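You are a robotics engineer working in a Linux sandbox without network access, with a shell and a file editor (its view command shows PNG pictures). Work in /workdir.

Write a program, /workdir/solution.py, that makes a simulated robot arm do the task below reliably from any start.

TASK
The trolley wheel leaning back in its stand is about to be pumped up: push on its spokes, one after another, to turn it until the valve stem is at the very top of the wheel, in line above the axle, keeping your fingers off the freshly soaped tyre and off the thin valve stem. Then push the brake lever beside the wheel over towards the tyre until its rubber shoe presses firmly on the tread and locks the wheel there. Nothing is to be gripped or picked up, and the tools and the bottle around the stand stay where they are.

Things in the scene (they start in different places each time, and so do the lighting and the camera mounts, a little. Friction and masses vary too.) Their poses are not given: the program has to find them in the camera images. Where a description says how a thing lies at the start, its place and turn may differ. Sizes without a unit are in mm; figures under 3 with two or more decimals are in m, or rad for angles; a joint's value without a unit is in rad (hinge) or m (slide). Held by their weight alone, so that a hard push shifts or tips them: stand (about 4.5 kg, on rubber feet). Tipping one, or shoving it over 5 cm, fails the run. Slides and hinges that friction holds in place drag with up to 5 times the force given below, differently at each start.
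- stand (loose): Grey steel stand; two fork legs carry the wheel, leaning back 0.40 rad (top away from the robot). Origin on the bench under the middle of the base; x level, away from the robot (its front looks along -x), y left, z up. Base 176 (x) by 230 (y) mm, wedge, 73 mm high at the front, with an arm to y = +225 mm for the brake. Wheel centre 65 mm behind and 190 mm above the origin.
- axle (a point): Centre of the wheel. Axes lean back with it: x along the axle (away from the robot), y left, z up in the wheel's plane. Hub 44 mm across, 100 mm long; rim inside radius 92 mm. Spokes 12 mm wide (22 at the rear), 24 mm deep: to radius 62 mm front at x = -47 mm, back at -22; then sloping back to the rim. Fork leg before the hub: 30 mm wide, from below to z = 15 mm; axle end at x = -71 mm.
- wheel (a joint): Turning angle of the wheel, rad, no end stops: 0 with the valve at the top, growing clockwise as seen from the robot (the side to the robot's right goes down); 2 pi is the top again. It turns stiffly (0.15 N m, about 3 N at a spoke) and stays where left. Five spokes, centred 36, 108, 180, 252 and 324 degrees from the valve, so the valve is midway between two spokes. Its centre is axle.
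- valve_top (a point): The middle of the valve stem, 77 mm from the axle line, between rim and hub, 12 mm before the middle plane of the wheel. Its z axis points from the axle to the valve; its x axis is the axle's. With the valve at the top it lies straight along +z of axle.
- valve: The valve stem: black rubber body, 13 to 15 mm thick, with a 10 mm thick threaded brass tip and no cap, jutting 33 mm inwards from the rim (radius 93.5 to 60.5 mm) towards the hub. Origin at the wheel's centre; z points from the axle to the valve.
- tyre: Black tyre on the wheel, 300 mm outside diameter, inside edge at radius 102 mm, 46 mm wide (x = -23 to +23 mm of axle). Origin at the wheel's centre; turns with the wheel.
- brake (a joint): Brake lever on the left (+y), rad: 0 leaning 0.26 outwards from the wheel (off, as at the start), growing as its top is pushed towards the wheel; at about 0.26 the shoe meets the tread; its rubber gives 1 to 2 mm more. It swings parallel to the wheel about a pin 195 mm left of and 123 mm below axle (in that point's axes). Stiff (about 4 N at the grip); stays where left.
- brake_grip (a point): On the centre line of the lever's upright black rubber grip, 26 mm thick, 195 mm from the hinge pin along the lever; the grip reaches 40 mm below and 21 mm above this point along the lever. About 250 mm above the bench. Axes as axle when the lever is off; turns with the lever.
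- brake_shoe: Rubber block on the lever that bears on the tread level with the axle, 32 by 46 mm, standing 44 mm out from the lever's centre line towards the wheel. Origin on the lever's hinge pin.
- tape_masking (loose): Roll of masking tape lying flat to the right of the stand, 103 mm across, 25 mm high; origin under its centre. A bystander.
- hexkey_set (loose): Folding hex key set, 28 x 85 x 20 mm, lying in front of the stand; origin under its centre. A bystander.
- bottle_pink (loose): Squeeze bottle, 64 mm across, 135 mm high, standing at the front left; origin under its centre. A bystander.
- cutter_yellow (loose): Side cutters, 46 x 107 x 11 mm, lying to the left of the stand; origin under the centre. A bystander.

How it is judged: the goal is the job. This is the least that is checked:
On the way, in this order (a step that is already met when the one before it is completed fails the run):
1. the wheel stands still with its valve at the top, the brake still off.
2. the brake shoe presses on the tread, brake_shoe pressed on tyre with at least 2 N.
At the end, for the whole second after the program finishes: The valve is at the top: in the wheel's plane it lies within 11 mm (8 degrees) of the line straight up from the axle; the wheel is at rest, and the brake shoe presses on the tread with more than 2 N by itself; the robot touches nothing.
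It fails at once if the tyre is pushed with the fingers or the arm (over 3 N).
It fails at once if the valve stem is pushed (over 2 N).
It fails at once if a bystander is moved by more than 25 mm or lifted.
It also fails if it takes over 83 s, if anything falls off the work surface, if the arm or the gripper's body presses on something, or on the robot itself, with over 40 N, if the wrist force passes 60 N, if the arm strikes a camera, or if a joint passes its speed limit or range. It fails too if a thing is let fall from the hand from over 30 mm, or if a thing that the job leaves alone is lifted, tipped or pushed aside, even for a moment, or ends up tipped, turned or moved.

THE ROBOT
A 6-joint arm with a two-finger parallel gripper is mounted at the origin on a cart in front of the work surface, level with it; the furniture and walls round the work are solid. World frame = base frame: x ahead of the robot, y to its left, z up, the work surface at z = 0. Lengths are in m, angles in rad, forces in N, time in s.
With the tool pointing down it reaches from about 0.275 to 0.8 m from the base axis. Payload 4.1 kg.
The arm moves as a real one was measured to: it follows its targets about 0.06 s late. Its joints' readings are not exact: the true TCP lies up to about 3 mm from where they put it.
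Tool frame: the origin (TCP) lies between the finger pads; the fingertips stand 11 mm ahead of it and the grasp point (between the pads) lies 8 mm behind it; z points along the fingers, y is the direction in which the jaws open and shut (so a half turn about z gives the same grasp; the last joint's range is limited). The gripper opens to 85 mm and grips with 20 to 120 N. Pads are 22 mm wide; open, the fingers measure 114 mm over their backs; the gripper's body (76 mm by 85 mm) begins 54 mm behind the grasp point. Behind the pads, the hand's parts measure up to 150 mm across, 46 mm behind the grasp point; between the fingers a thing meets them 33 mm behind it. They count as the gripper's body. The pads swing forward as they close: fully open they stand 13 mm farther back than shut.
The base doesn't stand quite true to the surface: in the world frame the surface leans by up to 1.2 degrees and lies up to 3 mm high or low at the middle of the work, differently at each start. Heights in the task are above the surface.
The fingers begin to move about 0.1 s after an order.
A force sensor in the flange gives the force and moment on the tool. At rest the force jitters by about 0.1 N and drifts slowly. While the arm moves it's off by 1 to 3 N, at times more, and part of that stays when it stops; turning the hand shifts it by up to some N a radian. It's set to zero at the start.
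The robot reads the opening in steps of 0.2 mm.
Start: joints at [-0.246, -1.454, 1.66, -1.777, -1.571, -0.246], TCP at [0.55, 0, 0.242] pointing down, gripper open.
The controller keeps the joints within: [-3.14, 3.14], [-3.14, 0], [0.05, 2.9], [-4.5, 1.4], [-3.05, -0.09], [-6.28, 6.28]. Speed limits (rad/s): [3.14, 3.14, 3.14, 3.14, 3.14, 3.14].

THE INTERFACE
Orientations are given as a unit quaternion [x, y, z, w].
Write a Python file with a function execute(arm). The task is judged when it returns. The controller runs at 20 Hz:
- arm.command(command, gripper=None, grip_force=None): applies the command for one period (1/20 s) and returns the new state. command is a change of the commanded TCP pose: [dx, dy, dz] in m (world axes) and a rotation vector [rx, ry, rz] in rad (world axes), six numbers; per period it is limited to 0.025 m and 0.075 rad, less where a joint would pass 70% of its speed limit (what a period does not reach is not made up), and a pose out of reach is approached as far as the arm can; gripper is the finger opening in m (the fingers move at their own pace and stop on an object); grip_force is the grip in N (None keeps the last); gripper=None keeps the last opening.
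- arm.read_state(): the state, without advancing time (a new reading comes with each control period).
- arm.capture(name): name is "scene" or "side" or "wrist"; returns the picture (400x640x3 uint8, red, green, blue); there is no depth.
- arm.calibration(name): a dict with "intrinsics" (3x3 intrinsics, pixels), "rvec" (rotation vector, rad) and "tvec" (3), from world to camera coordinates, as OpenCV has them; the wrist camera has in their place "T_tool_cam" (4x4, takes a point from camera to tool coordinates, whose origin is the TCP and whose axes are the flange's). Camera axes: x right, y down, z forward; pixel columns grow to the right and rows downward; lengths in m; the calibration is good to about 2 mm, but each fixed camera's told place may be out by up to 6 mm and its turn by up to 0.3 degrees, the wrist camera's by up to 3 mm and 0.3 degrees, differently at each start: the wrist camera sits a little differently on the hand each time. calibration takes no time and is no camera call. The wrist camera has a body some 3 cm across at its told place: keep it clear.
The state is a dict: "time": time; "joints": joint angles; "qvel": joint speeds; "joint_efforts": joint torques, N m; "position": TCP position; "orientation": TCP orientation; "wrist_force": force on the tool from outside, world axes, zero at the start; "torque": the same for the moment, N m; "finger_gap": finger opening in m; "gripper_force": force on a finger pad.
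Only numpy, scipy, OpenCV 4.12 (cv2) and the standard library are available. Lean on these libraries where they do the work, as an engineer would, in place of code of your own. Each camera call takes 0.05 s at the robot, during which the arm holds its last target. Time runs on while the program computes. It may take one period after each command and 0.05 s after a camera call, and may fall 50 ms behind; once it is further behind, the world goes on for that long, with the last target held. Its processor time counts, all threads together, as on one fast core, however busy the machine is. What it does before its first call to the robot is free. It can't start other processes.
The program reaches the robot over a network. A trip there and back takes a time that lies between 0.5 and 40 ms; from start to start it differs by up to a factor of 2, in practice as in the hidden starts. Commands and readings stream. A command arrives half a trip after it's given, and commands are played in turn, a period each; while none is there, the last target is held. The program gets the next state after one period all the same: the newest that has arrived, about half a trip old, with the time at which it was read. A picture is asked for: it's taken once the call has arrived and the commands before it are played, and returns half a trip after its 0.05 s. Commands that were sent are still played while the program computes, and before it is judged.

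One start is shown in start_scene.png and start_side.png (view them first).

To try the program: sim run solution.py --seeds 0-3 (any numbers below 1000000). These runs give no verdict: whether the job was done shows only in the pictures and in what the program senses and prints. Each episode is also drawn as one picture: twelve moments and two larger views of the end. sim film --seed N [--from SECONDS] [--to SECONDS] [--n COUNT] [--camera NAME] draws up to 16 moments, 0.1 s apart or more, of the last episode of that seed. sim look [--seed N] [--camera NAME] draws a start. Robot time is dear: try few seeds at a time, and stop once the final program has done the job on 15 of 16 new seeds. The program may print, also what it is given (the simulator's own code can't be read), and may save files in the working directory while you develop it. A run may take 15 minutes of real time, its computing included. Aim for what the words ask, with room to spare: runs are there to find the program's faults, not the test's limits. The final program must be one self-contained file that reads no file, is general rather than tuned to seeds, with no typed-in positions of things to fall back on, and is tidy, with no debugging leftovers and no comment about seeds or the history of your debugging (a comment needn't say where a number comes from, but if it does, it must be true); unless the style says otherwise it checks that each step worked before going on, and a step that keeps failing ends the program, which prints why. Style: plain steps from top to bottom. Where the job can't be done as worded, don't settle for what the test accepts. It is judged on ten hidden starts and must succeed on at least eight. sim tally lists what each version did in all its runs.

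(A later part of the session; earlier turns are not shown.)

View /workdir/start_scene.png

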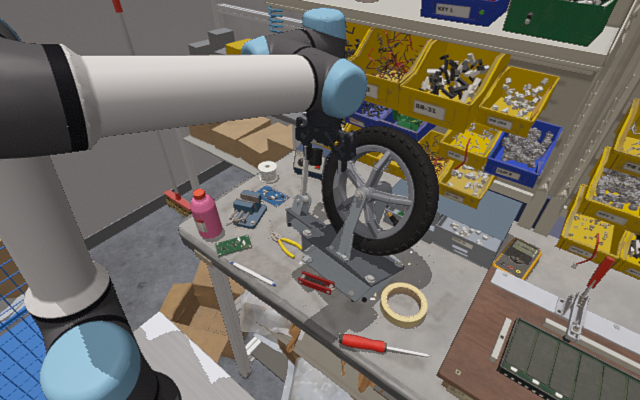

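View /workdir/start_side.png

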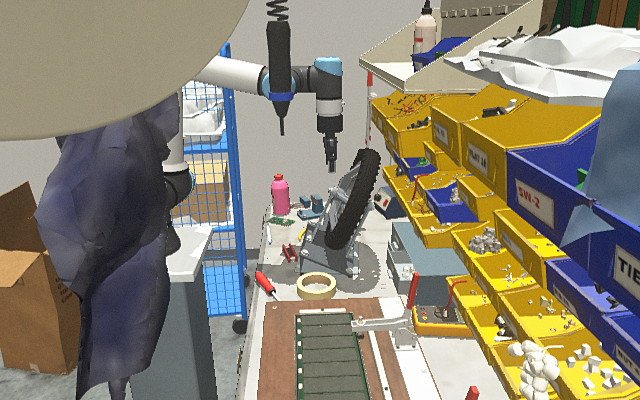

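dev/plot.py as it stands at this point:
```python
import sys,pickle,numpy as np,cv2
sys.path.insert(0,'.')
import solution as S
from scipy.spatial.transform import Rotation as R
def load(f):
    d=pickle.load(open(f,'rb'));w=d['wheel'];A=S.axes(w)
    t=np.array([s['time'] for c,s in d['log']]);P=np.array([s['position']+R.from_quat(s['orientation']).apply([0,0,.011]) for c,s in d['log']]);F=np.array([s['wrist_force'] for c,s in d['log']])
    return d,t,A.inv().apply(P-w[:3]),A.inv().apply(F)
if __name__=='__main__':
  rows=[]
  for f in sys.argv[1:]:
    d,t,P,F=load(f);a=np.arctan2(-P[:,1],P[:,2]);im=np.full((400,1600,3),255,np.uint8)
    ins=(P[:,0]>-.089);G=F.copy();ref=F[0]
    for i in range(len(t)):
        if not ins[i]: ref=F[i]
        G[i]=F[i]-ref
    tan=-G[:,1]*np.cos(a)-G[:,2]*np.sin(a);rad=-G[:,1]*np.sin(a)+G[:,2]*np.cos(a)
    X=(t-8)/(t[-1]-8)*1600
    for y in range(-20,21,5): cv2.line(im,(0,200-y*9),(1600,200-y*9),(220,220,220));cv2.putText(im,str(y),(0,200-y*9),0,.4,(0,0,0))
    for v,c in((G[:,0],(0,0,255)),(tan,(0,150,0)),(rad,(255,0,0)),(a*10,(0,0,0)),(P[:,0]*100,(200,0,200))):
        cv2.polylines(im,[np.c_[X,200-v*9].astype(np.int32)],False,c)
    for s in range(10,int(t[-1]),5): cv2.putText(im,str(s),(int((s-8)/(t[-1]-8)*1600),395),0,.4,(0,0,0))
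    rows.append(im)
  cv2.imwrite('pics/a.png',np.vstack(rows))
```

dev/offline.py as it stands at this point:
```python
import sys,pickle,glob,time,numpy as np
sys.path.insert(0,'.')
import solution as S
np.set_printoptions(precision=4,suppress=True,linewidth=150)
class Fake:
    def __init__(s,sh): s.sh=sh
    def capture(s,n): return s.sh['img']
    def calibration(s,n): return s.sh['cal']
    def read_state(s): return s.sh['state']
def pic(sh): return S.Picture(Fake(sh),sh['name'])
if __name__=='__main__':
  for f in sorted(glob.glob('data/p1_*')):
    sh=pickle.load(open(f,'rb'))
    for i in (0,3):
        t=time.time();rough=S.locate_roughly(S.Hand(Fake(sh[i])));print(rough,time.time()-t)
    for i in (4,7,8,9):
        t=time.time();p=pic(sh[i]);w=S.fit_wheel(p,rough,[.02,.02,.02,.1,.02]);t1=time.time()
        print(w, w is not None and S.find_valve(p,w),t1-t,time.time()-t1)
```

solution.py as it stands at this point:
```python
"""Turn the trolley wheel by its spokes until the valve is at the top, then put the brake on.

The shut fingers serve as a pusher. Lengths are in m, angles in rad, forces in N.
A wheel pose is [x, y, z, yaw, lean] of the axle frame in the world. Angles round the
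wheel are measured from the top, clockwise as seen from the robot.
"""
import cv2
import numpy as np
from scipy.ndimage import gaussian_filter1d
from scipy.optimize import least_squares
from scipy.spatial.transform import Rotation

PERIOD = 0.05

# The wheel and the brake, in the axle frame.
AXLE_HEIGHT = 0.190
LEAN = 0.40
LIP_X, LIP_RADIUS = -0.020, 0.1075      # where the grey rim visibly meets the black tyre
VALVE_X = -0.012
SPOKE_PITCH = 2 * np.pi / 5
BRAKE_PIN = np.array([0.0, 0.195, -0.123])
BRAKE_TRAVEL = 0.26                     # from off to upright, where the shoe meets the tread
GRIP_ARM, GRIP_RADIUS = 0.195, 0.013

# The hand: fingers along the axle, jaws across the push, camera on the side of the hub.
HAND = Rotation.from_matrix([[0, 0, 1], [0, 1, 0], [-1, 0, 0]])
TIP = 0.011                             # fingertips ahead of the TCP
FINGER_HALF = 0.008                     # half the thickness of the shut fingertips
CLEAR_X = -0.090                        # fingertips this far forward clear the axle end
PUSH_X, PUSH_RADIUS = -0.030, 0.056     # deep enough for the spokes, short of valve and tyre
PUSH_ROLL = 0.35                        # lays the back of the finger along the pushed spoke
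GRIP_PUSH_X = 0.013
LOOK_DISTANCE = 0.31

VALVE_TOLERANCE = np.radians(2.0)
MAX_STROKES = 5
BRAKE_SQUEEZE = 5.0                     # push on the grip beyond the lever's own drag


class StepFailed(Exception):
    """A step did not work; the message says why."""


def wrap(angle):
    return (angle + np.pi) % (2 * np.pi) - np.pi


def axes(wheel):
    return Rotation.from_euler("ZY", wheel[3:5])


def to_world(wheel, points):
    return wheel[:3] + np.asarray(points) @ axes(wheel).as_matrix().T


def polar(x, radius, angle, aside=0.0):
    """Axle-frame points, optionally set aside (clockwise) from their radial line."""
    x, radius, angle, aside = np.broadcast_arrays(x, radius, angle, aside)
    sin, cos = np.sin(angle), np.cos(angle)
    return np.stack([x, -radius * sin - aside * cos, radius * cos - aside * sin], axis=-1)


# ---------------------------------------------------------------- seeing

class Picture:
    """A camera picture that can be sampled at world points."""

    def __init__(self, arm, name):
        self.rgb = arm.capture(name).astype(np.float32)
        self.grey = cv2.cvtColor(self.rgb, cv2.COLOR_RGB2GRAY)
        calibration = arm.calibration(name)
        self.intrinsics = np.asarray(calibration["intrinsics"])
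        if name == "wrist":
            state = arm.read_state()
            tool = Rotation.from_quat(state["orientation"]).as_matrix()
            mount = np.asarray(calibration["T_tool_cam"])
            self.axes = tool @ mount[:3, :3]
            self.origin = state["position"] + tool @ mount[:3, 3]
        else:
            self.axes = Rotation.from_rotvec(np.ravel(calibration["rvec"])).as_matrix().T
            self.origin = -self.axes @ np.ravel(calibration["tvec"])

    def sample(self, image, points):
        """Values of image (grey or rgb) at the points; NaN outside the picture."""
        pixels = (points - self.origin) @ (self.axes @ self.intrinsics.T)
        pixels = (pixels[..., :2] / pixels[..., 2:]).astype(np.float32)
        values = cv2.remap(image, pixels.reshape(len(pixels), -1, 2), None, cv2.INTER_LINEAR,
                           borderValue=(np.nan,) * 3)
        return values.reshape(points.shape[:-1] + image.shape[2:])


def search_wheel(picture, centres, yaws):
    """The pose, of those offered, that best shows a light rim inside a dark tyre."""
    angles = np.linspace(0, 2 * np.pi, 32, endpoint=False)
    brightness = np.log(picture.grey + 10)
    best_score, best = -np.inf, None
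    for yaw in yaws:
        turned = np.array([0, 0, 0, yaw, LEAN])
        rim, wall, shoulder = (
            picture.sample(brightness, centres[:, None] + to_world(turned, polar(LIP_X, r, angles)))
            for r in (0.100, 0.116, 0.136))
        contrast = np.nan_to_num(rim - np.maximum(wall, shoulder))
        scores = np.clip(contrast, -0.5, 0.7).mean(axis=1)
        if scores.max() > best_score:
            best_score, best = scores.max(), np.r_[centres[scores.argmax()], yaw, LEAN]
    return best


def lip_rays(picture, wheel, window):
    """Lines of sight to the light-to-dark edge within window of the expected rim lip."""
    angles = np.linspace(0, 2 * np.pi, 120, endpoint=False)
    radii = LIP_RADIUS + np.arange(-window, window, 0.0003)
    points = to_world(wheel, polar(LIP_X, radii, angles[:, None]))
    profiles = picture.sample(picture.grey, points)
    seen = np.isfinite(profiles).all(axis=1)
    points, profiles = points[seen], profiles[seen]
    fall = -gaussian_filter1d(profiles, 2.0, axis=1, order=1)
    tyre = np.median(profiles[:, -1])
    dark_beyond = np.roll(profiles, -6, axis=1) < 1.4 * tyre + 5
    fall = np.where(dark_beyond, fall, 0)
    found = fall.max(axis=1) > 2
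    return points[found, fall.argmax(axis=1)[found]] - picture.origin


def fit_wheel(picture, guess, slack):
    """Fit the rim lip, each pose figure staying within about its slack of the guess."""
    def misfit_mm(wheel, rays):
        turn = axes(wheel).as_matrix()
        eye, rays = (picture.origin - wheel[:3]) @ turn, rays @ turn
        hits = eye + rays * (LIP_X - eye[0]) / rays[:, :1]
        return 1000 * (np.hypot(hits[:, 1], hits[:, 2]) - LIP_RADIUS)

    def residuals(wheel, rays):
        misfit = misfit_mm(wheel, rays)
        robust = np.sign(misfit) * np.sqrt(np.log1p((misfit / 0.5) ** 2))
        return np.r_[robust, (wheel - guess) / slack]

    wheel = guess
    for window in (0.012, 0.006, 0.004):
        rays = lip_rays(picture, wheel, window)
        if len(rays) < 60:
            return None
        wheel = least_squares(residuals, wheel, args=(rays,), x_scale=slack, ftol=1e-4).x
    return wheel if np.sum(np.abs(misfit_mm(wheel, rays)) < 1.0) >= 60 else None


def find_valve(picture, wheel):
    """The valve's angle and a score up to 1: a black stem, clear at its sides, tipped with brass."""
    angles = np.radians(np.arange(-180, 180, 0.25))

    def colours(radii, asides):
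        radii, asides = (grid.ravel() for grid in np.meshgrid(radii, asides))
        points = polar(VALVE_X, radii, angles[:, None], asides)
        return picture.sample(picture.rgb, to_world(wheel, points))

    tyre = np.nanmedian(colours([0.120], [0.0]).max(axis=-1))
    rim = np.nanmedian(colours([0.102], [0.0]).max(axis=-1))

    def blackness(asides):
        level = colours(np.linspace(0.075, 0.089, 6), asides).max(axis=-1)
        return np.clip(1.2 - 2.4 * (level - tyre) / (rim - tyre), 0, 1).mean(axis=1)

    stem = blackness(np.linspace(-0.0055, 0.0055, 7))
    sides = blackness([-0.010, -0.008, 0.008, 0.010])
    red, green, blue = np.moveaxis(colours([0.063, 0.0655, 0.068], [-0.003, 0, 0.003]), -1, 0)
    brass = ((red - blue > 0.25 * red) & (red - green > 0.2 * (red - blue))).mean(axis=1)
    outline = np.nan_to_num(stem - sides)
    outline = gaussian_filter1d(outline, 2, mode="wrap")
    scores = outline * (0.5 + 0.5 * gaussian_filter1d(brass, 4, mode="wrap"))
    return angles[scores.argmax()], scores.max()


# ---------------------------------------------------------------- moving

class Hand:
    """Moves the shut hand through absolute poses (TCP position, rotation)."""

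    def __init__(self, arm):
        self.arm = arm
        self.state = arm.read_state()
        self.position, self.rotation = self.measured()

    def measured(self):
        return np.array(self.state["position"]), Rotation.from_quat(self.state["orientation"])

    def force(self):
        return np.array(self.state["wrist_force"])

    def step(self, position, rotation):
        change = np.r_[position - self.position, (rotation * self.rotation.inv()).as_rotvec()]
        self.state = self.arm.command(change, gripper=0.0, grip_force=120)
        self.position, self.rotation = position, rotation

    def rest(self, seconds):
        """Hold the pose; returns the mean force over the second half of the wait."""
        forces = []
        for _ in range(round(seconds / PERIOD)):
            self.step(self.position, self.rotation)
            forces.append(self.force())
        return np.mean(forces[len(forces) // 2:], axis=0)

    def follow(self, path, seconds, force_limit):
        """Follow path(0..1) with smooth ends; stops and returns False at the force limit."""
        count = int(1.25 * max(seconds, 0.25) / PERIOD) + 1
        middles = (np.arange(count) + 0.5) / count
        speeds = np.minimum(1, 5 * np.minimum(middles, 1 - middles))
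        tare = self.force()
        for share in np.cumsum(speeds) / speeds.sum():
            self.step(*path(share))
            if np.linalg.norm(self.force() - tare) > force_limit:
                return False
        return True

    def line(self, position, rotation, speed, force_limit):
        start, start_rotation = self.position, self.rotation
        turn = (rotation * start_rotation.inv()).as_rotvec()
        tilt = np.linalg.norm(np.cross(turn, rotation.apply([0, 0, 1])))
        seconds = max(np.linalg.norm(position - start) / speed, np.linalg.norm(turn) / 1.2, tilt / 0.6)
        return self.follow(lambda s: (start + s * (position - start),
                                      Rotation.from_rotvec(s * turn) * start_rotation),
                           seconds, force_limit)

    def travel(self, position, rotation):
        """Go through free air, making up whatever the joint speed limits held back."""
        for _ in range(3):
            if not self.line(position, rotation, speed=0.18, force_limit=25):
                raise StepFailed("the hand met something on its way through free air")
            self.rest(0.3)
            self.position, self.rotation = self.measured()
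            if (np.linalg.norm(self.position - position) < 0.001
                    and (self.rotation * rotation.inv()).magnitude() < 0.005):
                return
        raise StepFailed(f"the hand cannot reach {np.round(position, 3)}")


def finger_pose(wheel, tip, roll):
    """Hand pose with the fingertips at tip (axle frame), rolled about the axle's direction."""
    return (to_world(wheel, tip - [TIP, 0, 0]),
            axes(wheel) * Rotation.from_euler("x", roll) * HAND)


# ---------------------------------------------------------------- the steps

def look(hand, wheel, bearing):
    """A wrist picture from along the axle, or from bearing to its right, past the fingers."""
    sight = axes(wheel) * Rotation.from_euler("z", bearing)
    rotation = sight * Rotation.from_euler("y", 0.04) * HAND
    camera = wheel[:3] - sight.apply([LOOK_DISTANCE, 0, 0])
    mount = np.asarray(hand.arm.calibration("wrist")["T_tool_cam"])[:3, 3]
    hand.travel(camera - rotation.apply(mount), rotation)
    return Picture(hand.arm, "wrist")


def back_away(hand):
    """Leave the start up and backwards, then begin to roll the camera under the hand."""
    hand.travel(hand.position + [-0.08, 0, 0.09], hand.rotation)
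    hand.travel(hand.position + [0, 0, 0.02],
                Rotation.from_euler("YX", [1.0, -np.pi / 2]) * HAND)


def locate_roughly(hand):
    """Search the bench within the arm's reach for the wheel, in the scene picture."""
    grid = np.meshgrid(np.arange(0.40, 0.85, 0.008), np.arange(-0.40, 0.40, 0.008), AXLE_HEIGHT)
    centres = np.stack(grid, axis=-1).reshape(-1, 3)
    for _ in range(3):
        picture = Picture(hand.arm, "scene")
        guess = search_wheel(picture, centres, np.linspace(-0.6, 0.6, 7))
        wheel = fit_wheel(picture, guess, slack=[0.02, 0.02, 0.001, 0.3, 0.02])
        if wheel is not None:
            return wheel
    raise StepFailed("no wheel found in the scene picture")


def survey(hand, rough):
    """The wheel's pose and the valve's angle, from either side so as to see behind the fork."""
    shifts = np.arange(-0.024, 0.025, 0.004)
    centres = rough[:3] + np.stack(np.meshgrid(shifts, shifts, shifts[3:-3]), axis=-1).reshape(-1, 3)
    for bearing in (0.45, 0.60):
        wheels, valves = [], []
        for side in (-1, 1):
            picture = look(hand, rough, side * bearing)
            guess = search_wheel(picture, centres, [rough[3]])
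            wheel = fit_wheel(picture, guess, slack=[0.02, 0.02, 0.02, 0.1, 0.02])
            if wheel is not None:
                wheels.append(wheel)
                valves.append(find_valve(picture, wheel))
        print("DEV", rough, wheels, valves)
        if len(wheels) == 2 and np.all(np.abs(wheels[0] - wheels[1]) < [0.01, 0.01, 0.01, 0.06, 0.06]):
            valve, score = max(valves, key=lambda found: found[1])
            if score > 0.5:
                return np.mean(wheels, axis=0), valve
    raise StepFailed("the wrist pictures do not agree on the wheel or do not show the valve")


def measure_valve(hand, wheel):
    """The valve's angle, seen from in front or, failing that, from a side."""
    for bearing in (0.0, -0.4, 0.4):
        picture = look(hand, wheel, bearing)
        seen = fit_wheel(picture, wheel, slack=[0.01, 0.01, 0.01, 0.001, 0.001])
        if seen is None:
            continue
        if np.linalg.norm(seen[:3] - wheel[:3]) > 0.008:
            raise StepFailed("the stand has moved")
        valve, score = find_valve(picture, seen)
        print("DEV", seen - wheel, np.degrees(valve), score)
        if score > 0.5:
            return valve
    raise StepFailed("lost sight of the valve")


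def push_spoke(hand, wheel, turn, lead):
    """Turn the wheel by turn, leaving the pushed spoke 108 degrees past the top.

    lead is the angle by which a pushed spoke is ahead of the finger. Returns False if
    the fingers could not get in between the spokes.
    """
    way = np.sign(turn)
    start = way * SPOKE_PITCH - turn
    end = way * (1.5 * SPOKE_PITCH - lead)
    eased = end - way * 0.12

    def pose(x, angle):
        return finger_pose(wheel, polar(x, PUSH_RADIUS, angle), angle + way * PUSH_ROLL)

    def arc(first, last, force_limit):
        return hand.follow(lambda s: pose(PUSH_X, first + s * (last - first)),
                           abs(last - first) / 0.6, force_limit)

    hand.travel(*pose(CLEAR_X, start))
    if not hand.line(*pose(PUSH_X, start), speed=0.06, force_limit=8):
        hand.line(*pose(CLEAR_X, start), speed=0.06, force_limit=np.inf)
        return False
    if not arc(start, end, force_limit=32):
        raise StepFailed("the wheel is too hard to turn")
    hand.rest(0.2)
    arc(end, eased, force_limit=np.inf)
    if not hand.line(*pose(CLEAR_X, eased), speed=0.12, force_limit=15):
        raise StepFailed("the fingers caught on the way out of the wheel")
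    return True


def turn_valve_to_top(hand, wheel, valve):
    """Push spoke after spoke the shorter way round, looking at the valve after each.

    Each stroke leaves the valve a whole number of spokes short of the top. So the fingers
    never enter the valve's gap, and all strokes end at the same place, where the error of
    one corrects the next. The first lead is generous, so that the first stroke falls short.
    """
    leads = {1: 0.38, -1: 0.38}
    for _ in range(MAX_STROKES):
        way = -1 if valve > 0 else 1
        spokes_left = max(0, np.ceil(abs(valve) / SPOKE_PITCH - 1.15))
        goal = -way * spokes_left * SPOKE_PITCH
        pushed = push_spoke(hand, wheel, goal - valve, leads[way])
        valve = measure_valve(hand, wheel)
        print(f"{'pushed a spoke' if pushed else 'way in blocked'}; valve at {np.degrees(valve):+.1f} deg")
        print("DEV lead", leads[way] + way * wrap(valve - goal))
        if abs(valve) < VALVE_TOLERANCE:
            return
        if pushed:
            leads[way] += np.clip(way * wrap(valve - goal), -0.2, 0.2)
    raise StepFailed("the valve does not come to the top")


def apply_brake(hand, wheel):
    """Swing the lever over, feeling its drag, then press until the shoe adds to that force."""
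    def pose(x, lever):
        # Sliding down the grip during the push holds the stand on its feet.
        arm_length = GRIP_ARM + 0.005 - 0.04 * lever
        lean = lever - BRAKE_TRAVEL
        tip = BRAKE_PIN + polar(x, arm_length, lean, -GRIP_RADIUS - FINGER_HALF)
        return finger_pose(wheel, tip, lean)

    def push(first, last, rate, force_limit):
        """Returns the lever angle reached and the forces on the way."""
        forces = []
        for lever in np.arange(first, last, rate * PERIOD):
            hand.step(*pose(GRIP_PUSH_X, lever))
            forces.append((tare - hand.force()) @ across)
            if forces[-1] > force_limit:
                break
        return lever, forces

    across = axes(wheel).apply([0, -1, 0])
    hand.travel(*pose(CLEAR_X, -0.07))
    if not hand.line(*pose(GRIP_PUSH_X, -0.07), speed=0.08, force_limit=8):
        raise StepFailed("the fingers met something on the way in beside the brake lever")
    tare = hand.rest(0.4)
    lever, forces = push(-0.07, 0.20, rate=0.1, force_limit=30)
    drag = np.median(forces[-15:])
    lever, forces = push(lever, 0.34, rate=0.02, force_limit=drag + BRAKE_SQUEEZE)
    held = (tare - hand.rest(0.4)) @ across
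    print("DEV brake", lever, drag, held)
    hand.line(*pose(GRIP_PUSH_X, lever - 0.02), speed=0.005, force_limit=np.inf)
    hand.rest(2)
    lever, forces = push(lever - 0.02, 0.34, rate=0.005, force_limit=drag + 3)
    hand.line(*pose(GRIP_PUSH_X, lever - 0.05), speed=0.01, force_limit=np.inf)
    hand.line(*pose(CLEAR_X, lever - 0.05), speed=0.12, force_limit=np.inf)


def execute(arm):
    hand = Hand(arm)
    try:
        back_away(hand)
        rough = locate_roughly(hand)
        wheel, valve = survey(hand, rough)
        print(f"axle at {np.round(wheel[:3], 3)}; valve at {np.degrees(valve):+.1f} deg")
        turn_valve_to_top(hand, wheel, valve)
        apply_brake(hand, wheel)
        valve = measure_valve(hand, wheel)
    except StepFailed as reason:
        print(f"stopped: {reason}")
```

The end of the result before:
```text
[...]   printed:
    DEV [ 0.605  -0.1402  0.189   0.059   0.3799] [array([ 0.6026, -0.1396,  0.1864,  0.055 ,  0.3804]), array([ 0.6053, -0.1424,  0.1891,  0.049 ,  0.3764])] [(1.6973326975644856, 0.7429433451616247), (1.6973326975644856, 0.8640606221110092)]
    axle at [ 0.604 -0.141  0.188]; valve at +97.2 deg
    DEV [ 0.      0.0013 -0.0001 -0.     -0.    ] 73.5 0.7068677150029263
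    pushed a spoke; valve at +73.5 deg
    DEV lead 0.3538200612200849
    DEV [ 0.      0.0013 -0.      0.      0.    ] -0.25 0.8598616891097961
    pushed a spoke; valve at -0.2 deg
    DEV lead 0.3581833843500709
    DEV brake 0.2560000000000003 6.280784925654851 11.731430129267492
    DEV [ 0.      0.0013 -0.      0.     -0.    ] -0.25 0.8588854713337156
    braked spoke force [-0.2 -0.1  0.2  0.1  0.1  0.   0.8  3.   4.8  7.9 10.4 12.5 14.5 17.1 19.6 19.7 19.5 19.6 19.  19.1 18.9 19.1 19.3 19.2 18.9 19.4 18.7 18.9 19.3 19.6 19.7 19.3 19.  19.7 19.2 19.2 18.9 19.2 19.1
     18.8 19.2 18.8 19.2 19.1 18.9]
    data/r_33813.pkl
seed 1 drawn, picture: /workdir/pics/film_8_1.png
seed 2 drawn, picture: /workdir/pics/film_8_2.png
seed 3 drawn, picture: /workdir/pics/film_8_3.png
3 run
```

```bash
cd /workdir; python3 dev/plot.py data/r_33441.pkl data/r_33856.pkl data/r_33813.pkl; python3 - <<'E'
import sys;sys.path.insert(0,'dev')
from plot import *
np.set_printoptions(precision=2,suppress=True,linewidth=150)
rows=[]
for f in('data/r_33441.pkl','data/r_33856.pkl','data/r_33813.pkl'):
    d,t,P,F=load(f)
    q=np.array([s['joints'] for c,s in d['log']]);v=np.array([s['qvel'] for c,s in d['log']]);print(q.min(0),q.max(0),abs(v).max(0),t[abs(v).argmax(0)])
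    i=np.where((P[:,0]>.012)&(P[:,1]>.19))[0];G=F[i]-F[i[5]];y=P[i,1]*1e3
    im=np.full((400,500,3),255,np.uint8)
    for k in range(0,16,2): cv2.line(im,(0,380-k*24),(500,380-k*24),(220,220,220));cv2.putText(im,str(k),(0,380-k*24),0,.4,(0,0,0))
    for k in range(5): cv2.line(im,(450-k*100,0),(450-k*100,400),(220,220,220))
    pts=np.c_[450-(y-y.min())*100,380-G[:,1]*24].astype(np.int32)
    for k in range(len(pts)-1): cv2.line(im,tuple(pts[k]),tuple(pts[k+1]),(255,0,0) if t[i[k]]<t[i[0]]+8.5 else (0,0,255));cv2.circle(im,tuple(pts[k]),2,(0,0,0))
    rows.append(im)
cv2.imwrite('pics/b.png',np.hstack(rows))
E
```

View /workdir/pics/a.png

View /workdir/pics/b.png

```text
[-1.14 -2.09  1.65 -3.69 -1.57 -0.29] [-0.01 -1.3   2.6  -1.37 -0.44  4.57] [0.97 0.89 0.85 2.2  1.4  1.54] [ 6.08 16.9   8.18  8.53  6.08  6.97]
[-1.23 -2.12  1.65 -3.89 -2.1  -0.29] [ 0.21 -1.22  2.65 -1.55 -0.4   4.89] [1.19 1.01 0.56 2.2  1.66 1.81] [ 6.52 18.05  7.42  8.53  6.52  7.37]
[-1.21 -2.08  1.65 -3.81 -1.63 -0.29] [-0.02 -1.25  2.61 -1.51 -0.4   4.71] [1.05 0.97 0.78 2.18 1.52 1.74] [ 6.2  15.92  7.25  7.15  6.2   7.15]
```

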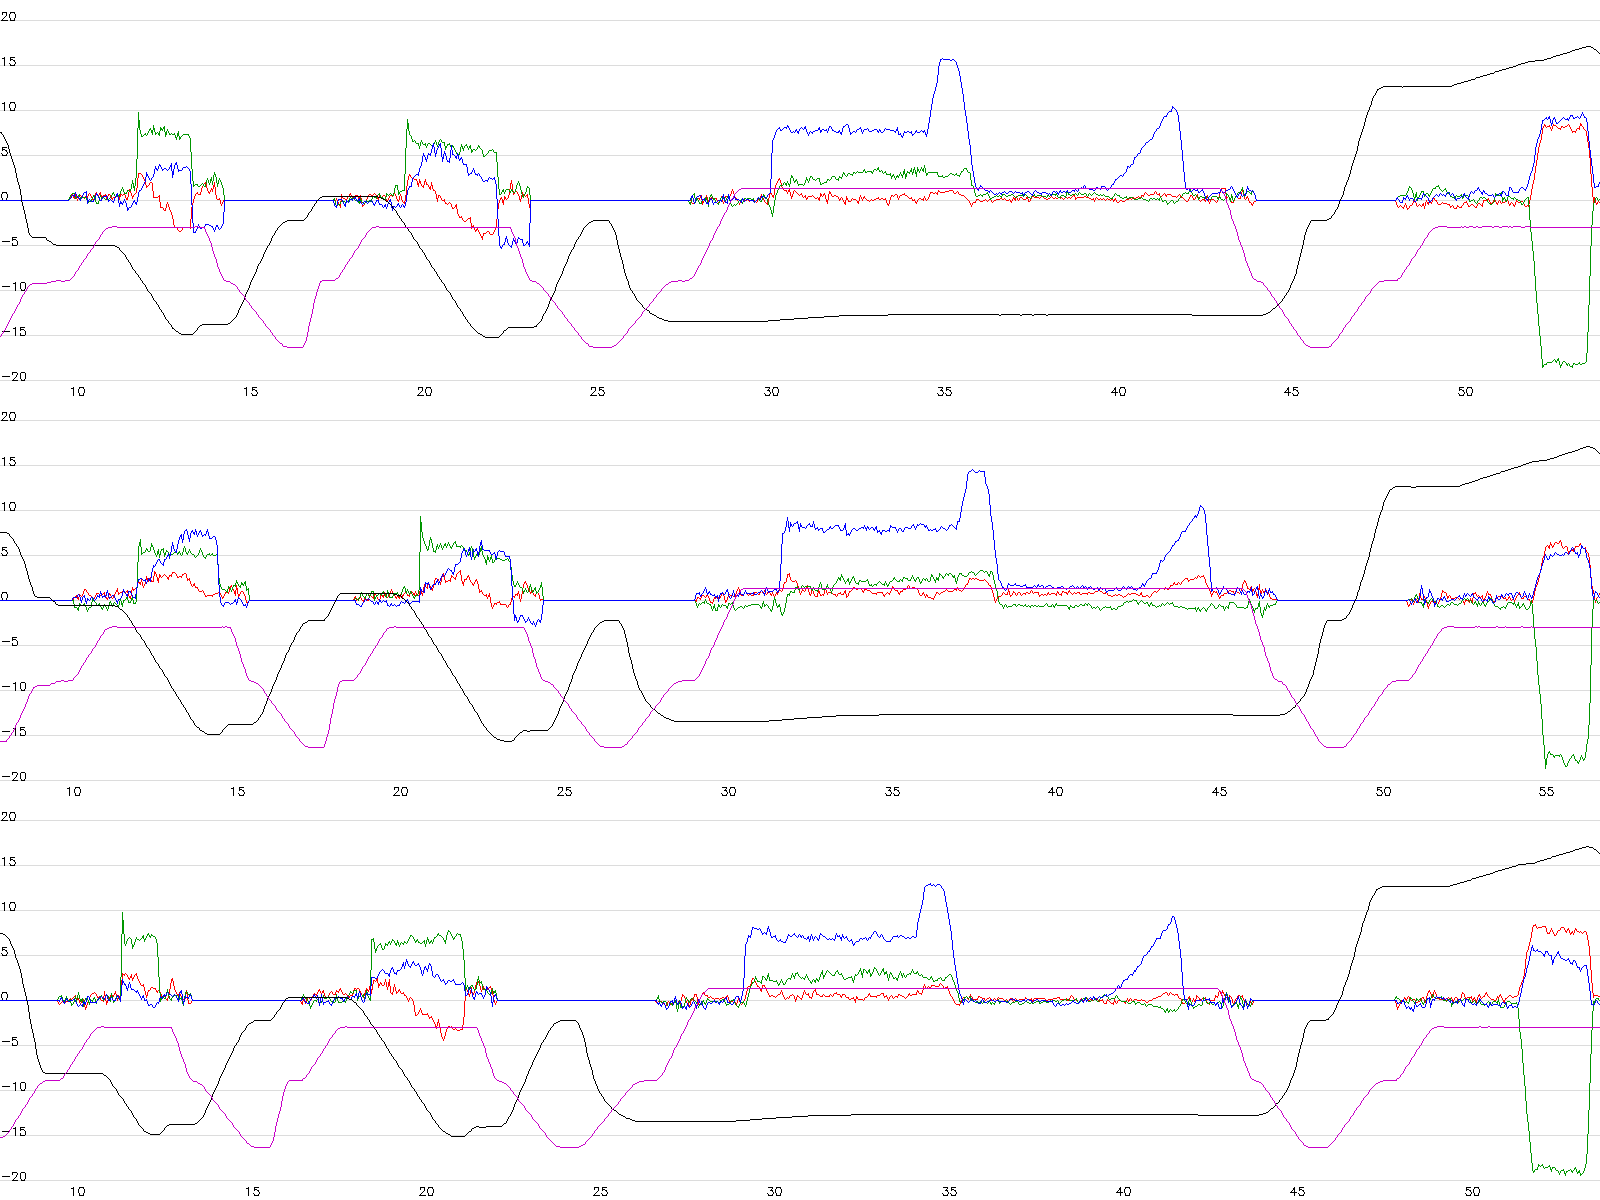

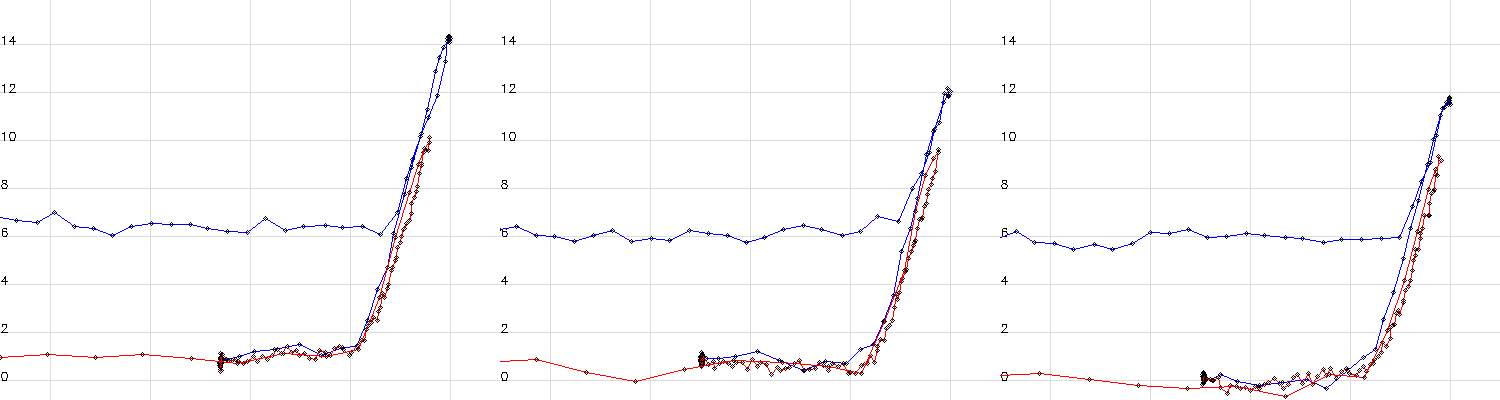

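```bash
cd /workdir; python3 - <<'E'
s=open('solution.py').read()
a=s.index("def find_valve");b=s.index("# ---------------------------------------------------------------- moving")
s=s[:a]+'''def radial_patches(picture, wheel, pivot, angles, radii, asides):
    """For each angle, the colours on a patch along the radial line from pivot (axle frame)."""
    radii, asides = (grid.ravel() for grid in np.meshgrid(radii, asides))
    points = pivot + polar(0, radii, angles[:, None], asides)
    return picture.sample(picture.rgb, to_world(wheel, points))


def black_bar_scores(picture, wheel, pivot, angles, radii, width):
    """For each angle, up to 1 for a radial bar as black as the tyre, with lighter flanks."""
    around = np.linspace(0, 2 * np.pi, 90)
    tyre, rim = (np.nanmedian(radial_patches(picture, wheel, [LIP_X, 0, 0], around, r, 0).max(axis=-1))
                 for r in (0.120, 0.102))

    def blackness(asides):
        level = radial_patches(picture, wheel, pivot, angles, radii, width * asides).max(axis=-1)
        return np.clip(1.2 - 2.4 * (level - tyre) / (rim - tyre), 0, 1).mean(axis=1)

    scores = blackness(np.linspace(-0.4, 0.4, 7)) - blackness(np.array([-0.72, -0.58, 0.58, 0.72]))
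    return gaussian_filter1d(np.nan_to_num(scores), 2, mode="wrap")


def find_valve(picture, wheel):
    """The valve's angle and a score up to 1: a black stem tipped with brass."""
    angles = np.radians(np.arange(-180, 180, 0.25))
    pivot = [VALVE_X, 0, 0]
    stem = black_bar_scores(picture, wheel, pivot, angles, np.linspace(0.075, 0.089, 6), 0.014)
    tip = radial_patches(picture, wheel, pivot, angles, [0.063, 0.0655, 0.068], [-0.003, 0, 0.003])
    red, green, blue = np.moveaxis(tip, -1, 0)
    brass = ((red - blue > 0.25 * red) & (red - green > 0.2 * (red - blue))).mean(axis=1)
    scores = stem * (0.5 + 0.5 * gaussian_filter1d(brass, 4, mode="wrap"))
    return angles[scores.argmax()], scores.max()


def find_lever(picture, wheel):
    """The brake lever's angle, from its black grip, and a score up to 1."""
    angles = np.arange(-0.10, 0.40, 0.003)
    radii = GRIP_ARM + np.linspace(-0.030, 0.012, 10)
    scores = black_bar_scores(picture, wheel, BRAKE_PIN, angles - BRAKE_TRAVEL, radii, 2 * GRIP_RADIUS)
    return angles[scores.argmax()], scores.max()


'''+s[b:]
open('solution.py','w').write(s)
E
cat > dev/off2.py <<'E'
import sys;sys.path.insert(0,'dev')
from offline import *
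import cv2,inspect
src=inspect.getsource(S.find_valve).replace("return angles[scores.argmax()], scores.max()","return angles,scores");exec(src.replace('find_valve','fv'),S.__dict__)
ims=[]
for f in sys.argv[1:]:
    d=pickle.load(open(f,'rb'));print(f)
    for sh in d['shots'][1:]:
        p=pic(sh);w=S.fit_wheel(p,d['wheel'],[.01,.01,.01,.05,.02]);a,s=S.fv(p,w);k=s.argmax()
        print('   %.1f %.2f second %.2f'%(np.degrees(a[k]),s[k],s[abs(S.wrap(a-a[k]))>.2].max()),np.round(S.find_lever(p,w),3))
    ims.append(sh['img'][...,::-1])
ims+=[ims[0]*0]*(len(ims)%2)
cv2.imwrite('pics/a.png',np.vstack([np.hstack(ims[i:i+2]) for i in range(0,len(ims),2)]))
E
python3 dev/off2.py data/r_*
```

View /workdir/pics/a.png

```text
data/r_32470.pkl
   175.5 0.07 second 0.07 [0.314 0.001]
   173.2 0.76 second 0.07 [-0.037  0.477]
   115.5 0.87 second 0.03 [0.005 0.712]
   57.7 0.66 second 0.04 [0.005 0.712]
   -1.2 0.87 second 0.03 [0.005 0.713]
   -1.2 0.85 second 0.02 [0.272 0.697]
data/r_33441.pkl
   114.8 0.77 second 0.02 [0.377 0.055]
   115.2 0.90 second 0.03 [0.026 0.3  ]
   74.0 0.77 second 0.06 [-0.004  0.388]
   0.0 0.83 second 0.05 [-0.007  0.392]
   -0.2 0.82 second 0.05 [0.266 0.505]
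data/r_33813.pkl
   97.2 0.75 second 0.06 [0.212 0.027]
   97.2 0.87 second 0.08 [0.029 0.483]
   73.2 0.72 second 0.04 [-0.004  0.612]
   -0.2 0.87 second 0.04 [-0.004  0.62 ]
   -0.2 0.86 second 0.05 [0.266 0.739]
data/r_33856.pkl
   139.3 0.29 second 0.08 [0.338 0.001]
   140.5 0.90 second 0.14 [0.038 0.324]
   76.0 0.75 second 0.06 [0.017 0.49 ]
   0.0 0.61 second 0.05 [0.02  0.496]
   0.0 0.60 second 0.05 [0.272 0.701]
```

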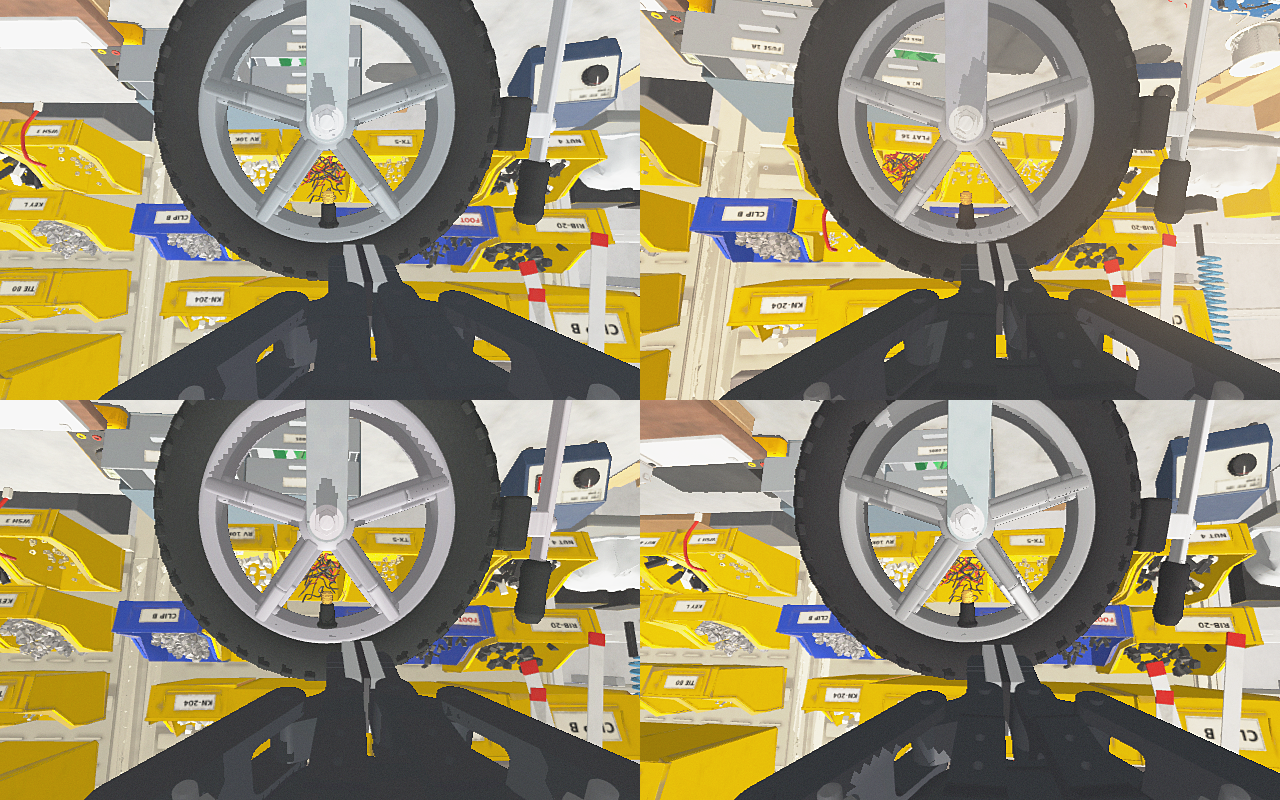

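```bash
cd /workdir; python3 - <<'E'
import re
s=open('solution.py').read()
s=re.sub(r'\n *print\("DEV.*','',s)
s=s.replace("score > 0.5","score > VALVE_SCORE").replace("VALVE_TOLERANCE =","VALVE_SCORE = 0.35                      # least score that counts as seeing the valve\nVALVE_TOLERANCE =")
s=s.replace('''smooth ends; stops and returns False at the force limit."""''','''smooth ends, stopping at the force limit; returns how far it got."""''')
s=s.replace('''force_limit:
                return False
        return True

    def line(self, position, rotation, speed, force_limit):
''','''force_limit:
                return min(share, 0.999)
        return 1

    def line(self, position, rotation, speed, force_limit=np.inf):
        """Move straight; returns False if the force limit stopped the move."""
''').replace("                           seconds, force_limit)\n","                           seconds, force_limit) == 1\n")
s=s.replace(", force_limit=np.inf)\n        return False",")\n        return False")
s=s.replace("    eased = end - way * 0.12\n","")
s=s.replace('''    if not arc(start, end, force_limit=32):
        raise StepFailed("the wheel is too hard to turn")
    hand.rest(0.2)
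    arc(end, eased, force_limit=np.inf)
''','''    share = arc(start, end, force_limit=32)
    hand.rest(0.2)
    reached = start + share * (end - start)
    eased = reached - way * 0.12
    arc(reached, eased, force_limit=np.inf)
''').replace('''way out of the wheel")
''','''way out of the wheel")
    if share < 1:
        raise StepFailed("the wheel is too hard to turn")
''')
a=s.index("    across = axes(wheel).apply([0, -1, 0])")
s=s[:a]+'''    across = axes(wheel).apply([0, -1, 0])
    lever = -0.07
    hand.travel(*pose(CLEAR_X, lever))
    if not hand.line(*pose(GRIP_PUSH_X, lever), speed=0.08, force_limit=8):
        hand.line(*pose(CLEAR_X, lever), speed=0.08)
        raise StepFailed("the fingers met something on the way in beside the brake lever")
    tare = hand.rest(0.4)

    lever, forces = push(lever, BRAKE_TRAVEL - 0.06, rate=0.1, force_limit=30)
    drag = np.median(forces[-15:])
    squeeze = 0.0
    for _ in range(3):
        if squeeze > 0.8 * BRAKE_SQUEEZE or forces[-1] > 30:
            break
        lever, forces = push(lever, BRAKE_TRAVEL + 0.08, rate=0.02, force_limit=drag + BRAKE_SQUEEZE)
        squeeze = (tare - hand.rest(0.4)) @ across - drag

    hand.line(*pose(GRIP_PUSH_X, lever - 0.05), speed=0.01)
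    hand.line(*pose(CLEAR_X, lever - 0.05), speed=0.12)
    print(f"lever pushed to {lever:.3f} rad: drag {drag:.1f} N, and {squeeze:.1f} N more on the shoe")
    if squeeze <= 0.8 * BRAKE_SQUEEZE:
        raise StepFailed("the brake shoe was not felt pressing on the tread")


def check_result(hand, wheel):
    """See that the lever has stayed over and the valve is still at the top."""
    valve = measure_valve(hand, wheel)
    lever, score = find_lever(look(hand, wheel, 0.0), wheel)
    if score < 0.2 or lever < BRAKE_TRAVEL - 0.04:
        raise StepFailed("the brake lever is not seen to have stayed on")
    if abs(valve) > 2 * VALVE_TOLERANCE:
        raise StepFailed(f"braking moved the valve to {np.degrees(valve):+.1f} deg")
    print(f"done: valve at {np.degrees(valve):+.1f} deg, lever at {lever:.3f} rad")


def execute(arm):
    hand = Hand(arm)
    try:
        back_away(hand)
        rough = locate_roughly(hand)
        wheel, valve = survey(hand, rough)
        print(f"axle at {np.round(wheel[:3], 3)}, yaw {wheel[3]:+.2f}; valve at {np.degrees(valve):+.1f} deg")
        turn_valve_to_top(hand, wheel, valve)
        apply_brake(hand, wheel)
        check_result(hand, wheel)
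    except StepFailed as reason:
        print(f"stopped: {reason}")
'''
s=s.replace("np.arange(first, last, rate * PERIOD)","np.linspace(first, last, 1 + int((last - first) / (rate * PERIOD)))")
s=s.replace("more on the shoe","more against the tread")
open('solution.py','w').write(s)
E
sed -n '/^class Hand/,$p' solution.py; sim run solution.py --seeds 100-103
```

```text
class Hand:
    """Moves the shut hand through absolute poses (TCP position, rotation)."""

    def __init__(self, arm):
        self.arm = arm
        self.state = arm.read_state()
        self.position, self.rotation = self.measured()

    def measured(self):
        return np.array(self.state["position"]), Rotation.from_quat(self.state["orientation"])

    def force(self):
        return np.array(self.state["wrist_force"])

    def step(self, position, rotation):
        change = np.r_[position - self.position, (rotation * self.rotation.inv()).as_rotvec()]
        self.state = self.arm.command(change, gripper=0.0, grip_force=120)
        self.position, self.rotation = position, rotation

    def rest(self, seconds):
        """Hold the pose; returns the mean force over the second half of the wait."""
        forces = []
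        for _ in range(round(seconds / PERIOD)):
            self.step(self.position, self.rotation)
            forces.append(self.force())
        return np.mean(forces[len(forces) // 2:], axis=0)

    def follow(self, path, seconds, force_limit):
        """Follow path(0..1) with smooth ends, stopping at the force limit; returns how far it got."""
        count = int(1.25 * max(seconds, 0.25) / PERIOD) + 1
        middles = (np.arange(count) + 0.5) / count
        speeds = np.minimum(1, 5 * np.minimum(middles, 1 - middles))
        tare = self.force()
        for share in np.cumsum(speeds) / speeds.sum():
            self.step(*path(share))
            if np.linalg.norm(self.force() - tare) > force_limit:
                return min(share, 0.999)
        return 1

    def line(self, position, rotation, speed, force_limit=np.inf):
        """Move straight; returns False if the force limit stopped the move."""
        start, start_rotation = self.position, self.rotation
        turn = (rotation * start_rotation.inv()).as_rotvec()
        tilt = np.linalg.norm(np.cross(turn, rotation.apply([0, 0, 1])))
        seconds = max(np.linalg.norm(position - start) / speed, np.linalg.norm(turn) / 1.2, tilt / 0.6)
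        return self.follow(lambda s: (start + s * (position - start),
                                      Rotation.from_rotvec(s * turn) * start_rotation),
                           seconds, force_limit) == 1

    def travel(self, position, rotation):
        """Go through free air, making up whatever the joint speed limits held back."""
        for _ in range(3):
            if not self.line(position, rotation, speed=0.18, force_limit=25):
                raise StepFailed("the hand met something on its way through free air")
            self.rest(0.3)
            self.position, self.rotation = self.measured()
            if (np.linalg.norm(self.position - position) < 0.001
                    and (self.rotation * rotation.inv()).magnitude() < 0.005):
                return
        raise StepFailed(f"the hand cannot reach {np.round(position, 3)}")


def finger_pose(wheel, tip, roll):
    """Hand pose with the fingertips at tip (axle frame), rolled about the axle's direction."""
    return (to_world(wheel, tip - [TIP, 0, 0]),
            axes(wheel) * Rotation.from_euler("x", roll) * HAND)


# ---------------------------------------------------------------- the steps

def look(hand, wheel, bearing):
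    """A wrist picture from along the axle, or from bearing to its right, past the fingers."""
    sight = axes(wheel) * Rotation.from_euler("z", bearing)
    rotation = sight * Rotation.from_euler("y", 0.04) * HAND
    camera = wheel[:3] - sight.apply([LOOK_DISTANCE, 0, 0])
    mount = np.asarray(hand.arm.calibration("wrist")["T_tool_cam"])[:3, 3]
    hand.travel(camera - rotation.apply(mount), rotation)
    return Picture(hand.arm, "wrist")


def back_away(hand):
    """Leave the start up and backwards, then begin to roll the camera under the hand."""
    hand.travel(hand.position + [-0.08, 0, 0.09], hand.rotation)
    hand.travel(hand.position + [0, 0, 0.02],
                Rotation.from_euler("YX", [1.0, -np.pi / 2]) * HAND)


def locate_roughly(hand):
    """Search the bench within the arm's reach for the wheel, in the scene picture."""
    grid = np.meshgrid(np.arange(0.40, 0.85, 0.008), np.arange(-0.40, 0.40, 0.008), AXLE_HEIGHT)
    centres = np.stack(grid, axis=-1).reshape(-1, 3)
    for _ in range(3):
        picture = Picture(hand.arm, "scene")
        guess = search_wheel(picture, centres, np.linspace(-0.6, 0.6, 7))
        wheel = fit_wheel(picture, guess, slack=[0.02, 0.02, 0.001, 0.3, 0.02])
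        if wheel is not None:
            return wheel
    raise StepFailed("no wheel found in the scene picture")


def survey(hand, rough):
    """The wheel's pose and the valve's angle, from either side so as to see behind the fork."""
    shifts = np.arange(-0.024, 0.025, 0.004)
    centres = rough[:3] + np.stack(np.meshgrid(shifts, shifts, shifts[3:-3]), axis=-1).reshape(-1, 3)
    for bearing in (0.45, 0.60):
        wheels, valves = [], []
        for side in (-1, 1):
            picture = look(hand, rough, side * bearing)
            guess = search_wheel(picture, centres, [rough[3]])
            wheel = fit_wheel(picture, guess, slack=[0.02, 0.02, 0.02, 0.1, 0.02])
            if wheel is not None:
                wheels.append(wheel)
                valves.append(find_valve(picture, wheel))
        if len(wheels) == 2 and np.all(np.abs(wheels[0] - wheels[1]) < [0.01, 0.01, 0.01, 0.06, 0.06]):
            valve, score = max(valves, key=lambda found: found[1])
            if score > VALVE_SCORE:
                return np.mean(wheels, axis=0), valve
    raise StepFailed("the wrist pictures do not agree on the wheel or do not show the valve")


def measure_valve(hand, wheel):
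    """The valve's angle, seen from in front or, failing that, from a side."""
    for bearing in (0.0, -0.4, 0.4):
        picture = look(hand, wheel, bearing)
        seen = fit_wheel(picture, wheel, slack=[0.01, 0.01, 0.01, 0.001, 0.001])
        if seen is None:
            continue
        if np.linalg.norm(seen[:3] - wheel[:3]) > 0.008:
            raise StepFailed("the stand has moved")
        valve, score = find_valve(picture, seen)
        if score > VALVE_SCORE:
            return valve
    raise StepFailed("lost sight of the valve")


def push_spoke(hand, wheel, turn, lead):
    """Turn the wheel by turn, leaving the pushed spoke 108 degrees past the top.

    lead is the angle by which a pushed spoke is ahead of the finger. Returns False if
    the fingers could not get in between the spokes.
    """
    way = np.sign(turn)
    start = way * SPOKE_PITCH - turn
    end = way * (1.5 * SPOKE_PITCH - lead)

    def pose(x, angle):
        return finger_pose(wheel, polar(x, PUSH_RADIUS, angle), angle + way * PUSH_ROLL)

    def arc(first, last, force_limit):
        return hand.follow(lambda s: pose(PUSH_X, first + s * (last - first)),
                           abs(last - first) / 0.6, force_limit)

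    hand.travel(*pose(CLEAR_X, start))
    if not hand.line(*pose(PUSH_X, start), speed=0.06, force_limit=8):
        hand.line(*pose(CLEAR_X, start), speed=0.06)
        return False
    share = arc(start, end, force_limit=32)
    hand.rest(0.2)
    reached = start + share * (end - start)
    eased = reached - way * 0.12
    arc(reached, eased, force_limit=np.inf)
    if not hand.line(*pose(CLEAR_X, eased), speed=0.12, force_limit=15):
        raise StepFailed("the fingers caught on the way out of the wheel")
    if share < 1:
        raise StepFailed("the wheel is too hard to turn")
    return True


def turn_valve_to_top(hand, wheel, valve):
    """Push spoke after spoke the shorter way round, looking at the valve after each.

    Each stroke leaves the valve a whole number of spokes short of the top. So the fingers
    never enter the valve's gap, and all strokes end at the same place, where the error of
    one corrects the next. The first lead is generous, so that the first stroke falls short.
    """
    leads = {1: 0.38, -1: 0.38}
    for _ in range(MAX_STROKES):
        way = -1 if valve > 0 else 1
        spokes_left = max(0, np.ceil(abs(valve) / SPOKE_PITCH - 1.15))
        goal = -way * spokes_left * SPOKE_PITCH
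        pushed = push_spoke(hand, wheel, goal - valve, leads[way])
        valve = measure_valve(hand, wheel)
        print(f"{'pushed a spoke' if pushed else 'way in blocked'}; valve at {np.degrees(valve):+.1f} deg")
        if abs(valve) < VALVE_TOLERANCE:
            return
        if pushed:
            leads[way] += np.clip(way * wrap(valve - goal), -0.2, 0.2)
    raise StepFailed("the valve does not come to the top")


def apply_brake(hand, wheel):
    """Swing the lever over, feeling its drag, then press until the shoe adds to that force."""
    def pose(x, lever):
        # Sliding down the grip during the push holds the stand on its feet.
        arm_length = GRIP_ARM + 0.005 - 0.04 * lever
        lean = lever - BRAKE_TRAVEL
        tip = BRAKE_PIN + polar(x, arm_length, lean, -GRIP_RADIUS - FINGER_HALF)
        return finger_pose(wheel, tip, lean)

    def push(first, last, rate, force_limit):
        """Returns the lever angle reached and the forces on the way."""
        forces = []
        for lever in np.linspace(first, last, 1 + int((last - first) / (rate * PERIOD))):
            hand.step(*pose(GRIP_PUSH_X, lever))
            forces.append((tare - hand.force()) @ across)
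            if forces[-1] > force_limit:
                break
        return lever, forces

    across = axes(wheel).apply([0, -1, 0])
    lever = -0.07
    hand.travel(*pose(CLEAR_X, lever))
    if not hand.line(*pose(GRIP_PUSH_X, lever), speed=0.08, force_limit=8):
        hand.line(*pose(CLEAR_X, lever), speed=0.08)
        raise StepFailed("the fingers met something on the way in beside the brake lever")
    tare = hand.rest(0.4)

    lever, forces = push(lever, BRAKE_TRAVEL - 0.06, rate=0.1, force_limit=30)
    drag = np.median(forces[-15:])
    squeeze = 0.0
    for _ in range(3):
        if squeeze > 0.8 * BRAKE_SQUEEZE or forces[-1] > 30:
            break
        lever, forces = push(lever, BRAKE_TRAVEL + 0.08, rate=0.02, force_limit=drag + BRAKE_SQUEEZE)
        squeeze = (tare - hand.rest(0.4)) @ across - drag

    hand.line(*pose(GRIP_PUSH_X, lever - 0.05), speed=0.01)
    hand.line(*pose(CLEAR_X, lever - 0.05), speed=0.12)
    print(f"lever pushed to {lever:.3f} rad: drag {drag:.1f} N, and {squeeze:.1f} N more against the tread")
    if squeeze <= 0.8 * BRAKE_SQUEEZE:
        raise StepFailed("the brake shoe was not felt pressing on the tread")


def check_result(hand, wheel):
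    """See that the lever has stayed over and the valve is still at the top."""
    valve = measure_valve(hand, wheel)
    lever, score = find_lever(look(hand, wheel, 0.0), wheel)
    if score < 0.2 or lever < BRAKE_TRAVEL - 0.04:
        raise StepFailed("the brake lever is not seen to have stayed on")
    if abs(valve) > 2 * VALVE_TOLERANCE:
        raise StepFailed(f"braking moved the valve to {np.degrees(valve):+.1f} deg")
    print(f"done: valve at {np.degrees(valve):+.1f} deg, lever at {lever:.3f} rad")


def execute(arm):
    hand = Hand(arm)
    try:
        back_away(hand)
        rough = locate_roughly(hand)
        wheel, valve = survey(hand, rough)
        print(f"axle at {np.round(wheel[:3], 3)}, yaw {wheel[3]:+.2f}; valve at {np.degrees(valve):+.1f} deg")
        turn_valve_to_top(hand, wheel, valve)
        apply_brake(hand, wheel)
        check_result(hand, wheel)
    except StepFailed as reason:
        print(f"stopped: {reason}")
seed 100: ran (50.58 s, 0.2 s of it while the program computed)
  peaks (forces smoothed over 0.04 s; joint_speed as a share of its limit): {'wrist_N': 15.2, 'joint_speed': 0.56}
  printed:
    axle at [ 0.629 -0.137  0.189], yaw -0.13; valve at +170.5 deg
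    pushed a spoke; valve at +148.8 deg
    pushed a spoke; valve at +72.2 deg
    pushed a spoke; valve at -0.2 deg
    lever pushed to 0.261 rad: drag 5.9 N, and 6.5 N more against the tread
    done: valve at -0.2 deg, lever at 0.260 rad
seed 101: ran (42.21 s, 0.22 s of it while the program computed)
  peaks (forces smoothed over 0.04 s; joint_speed as a share of its limit): {'wrist_N': 15.56, 'joint_speed': 0.7}
  printed:
    axle at [ 0.593 -0.071  0.19 ], yaw +0.05; valve at +113.2 deg
    pushed a spoke; valve at +76.2 deg
    pushed a spoke; valve at -0.5 deg
    lever pushed to 0.254 rad: drag 5.6 N, and 6.5 N more against the tread
    done: valve at -0.5 deg, lever at 0.257 rad
seed 102: ran (43.49 s, 0.17 s of it while the program computed)
  peaks (forces smoothed over 0.04 s; joint_speed as a share of its limit): {'wrist_N': 18.65, 'joint_speed': 0.7}
  printed:
    axle at [ 0.588 -0.098  0.183], yaw -0.04; valve at +147.2 deg
    pushed a spoke; valve at +73.2 deg
    pushed a spoke; valve at -0.2 deg
    lever pushed to 0.263 rad: drag 6.1 N, and 6.2 N more against the tread
    done: valve at -0.2 deg, lever at 0.263 rad
seed 103: ran (42.41 s, 0.17 s of it while the program computed)
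  peaks (forces smoothed over 0.04 s; joint_speed as a share of its limit): {'wrist_N': 13.44, 'joint_speed': 0.7}
  printed:
    axle at [ 0.582 -0.084  0.188], yaw -0.01; valve at +103.0 deg
    pushed a spoke; valve at +75.5 deg
    pushed a spoke; valve at +0.2 deg
    lever pushed to 0.265 rad: drag 6.0 N, and 6.2 N more against the tread
    done: valve at +0.2 deg, lever at 0.260 rad
seed 100 drawn, picture: /workdir/pics/film_12_100.png
seed 101 drawn, picture: /workdir/pics/film_12_101.png
seed 102 drawn, picture: /workdir/pics/film_12_102.png
seed 103 drawn, picture: /workdir/pics/film_12_103.png
4 run
```

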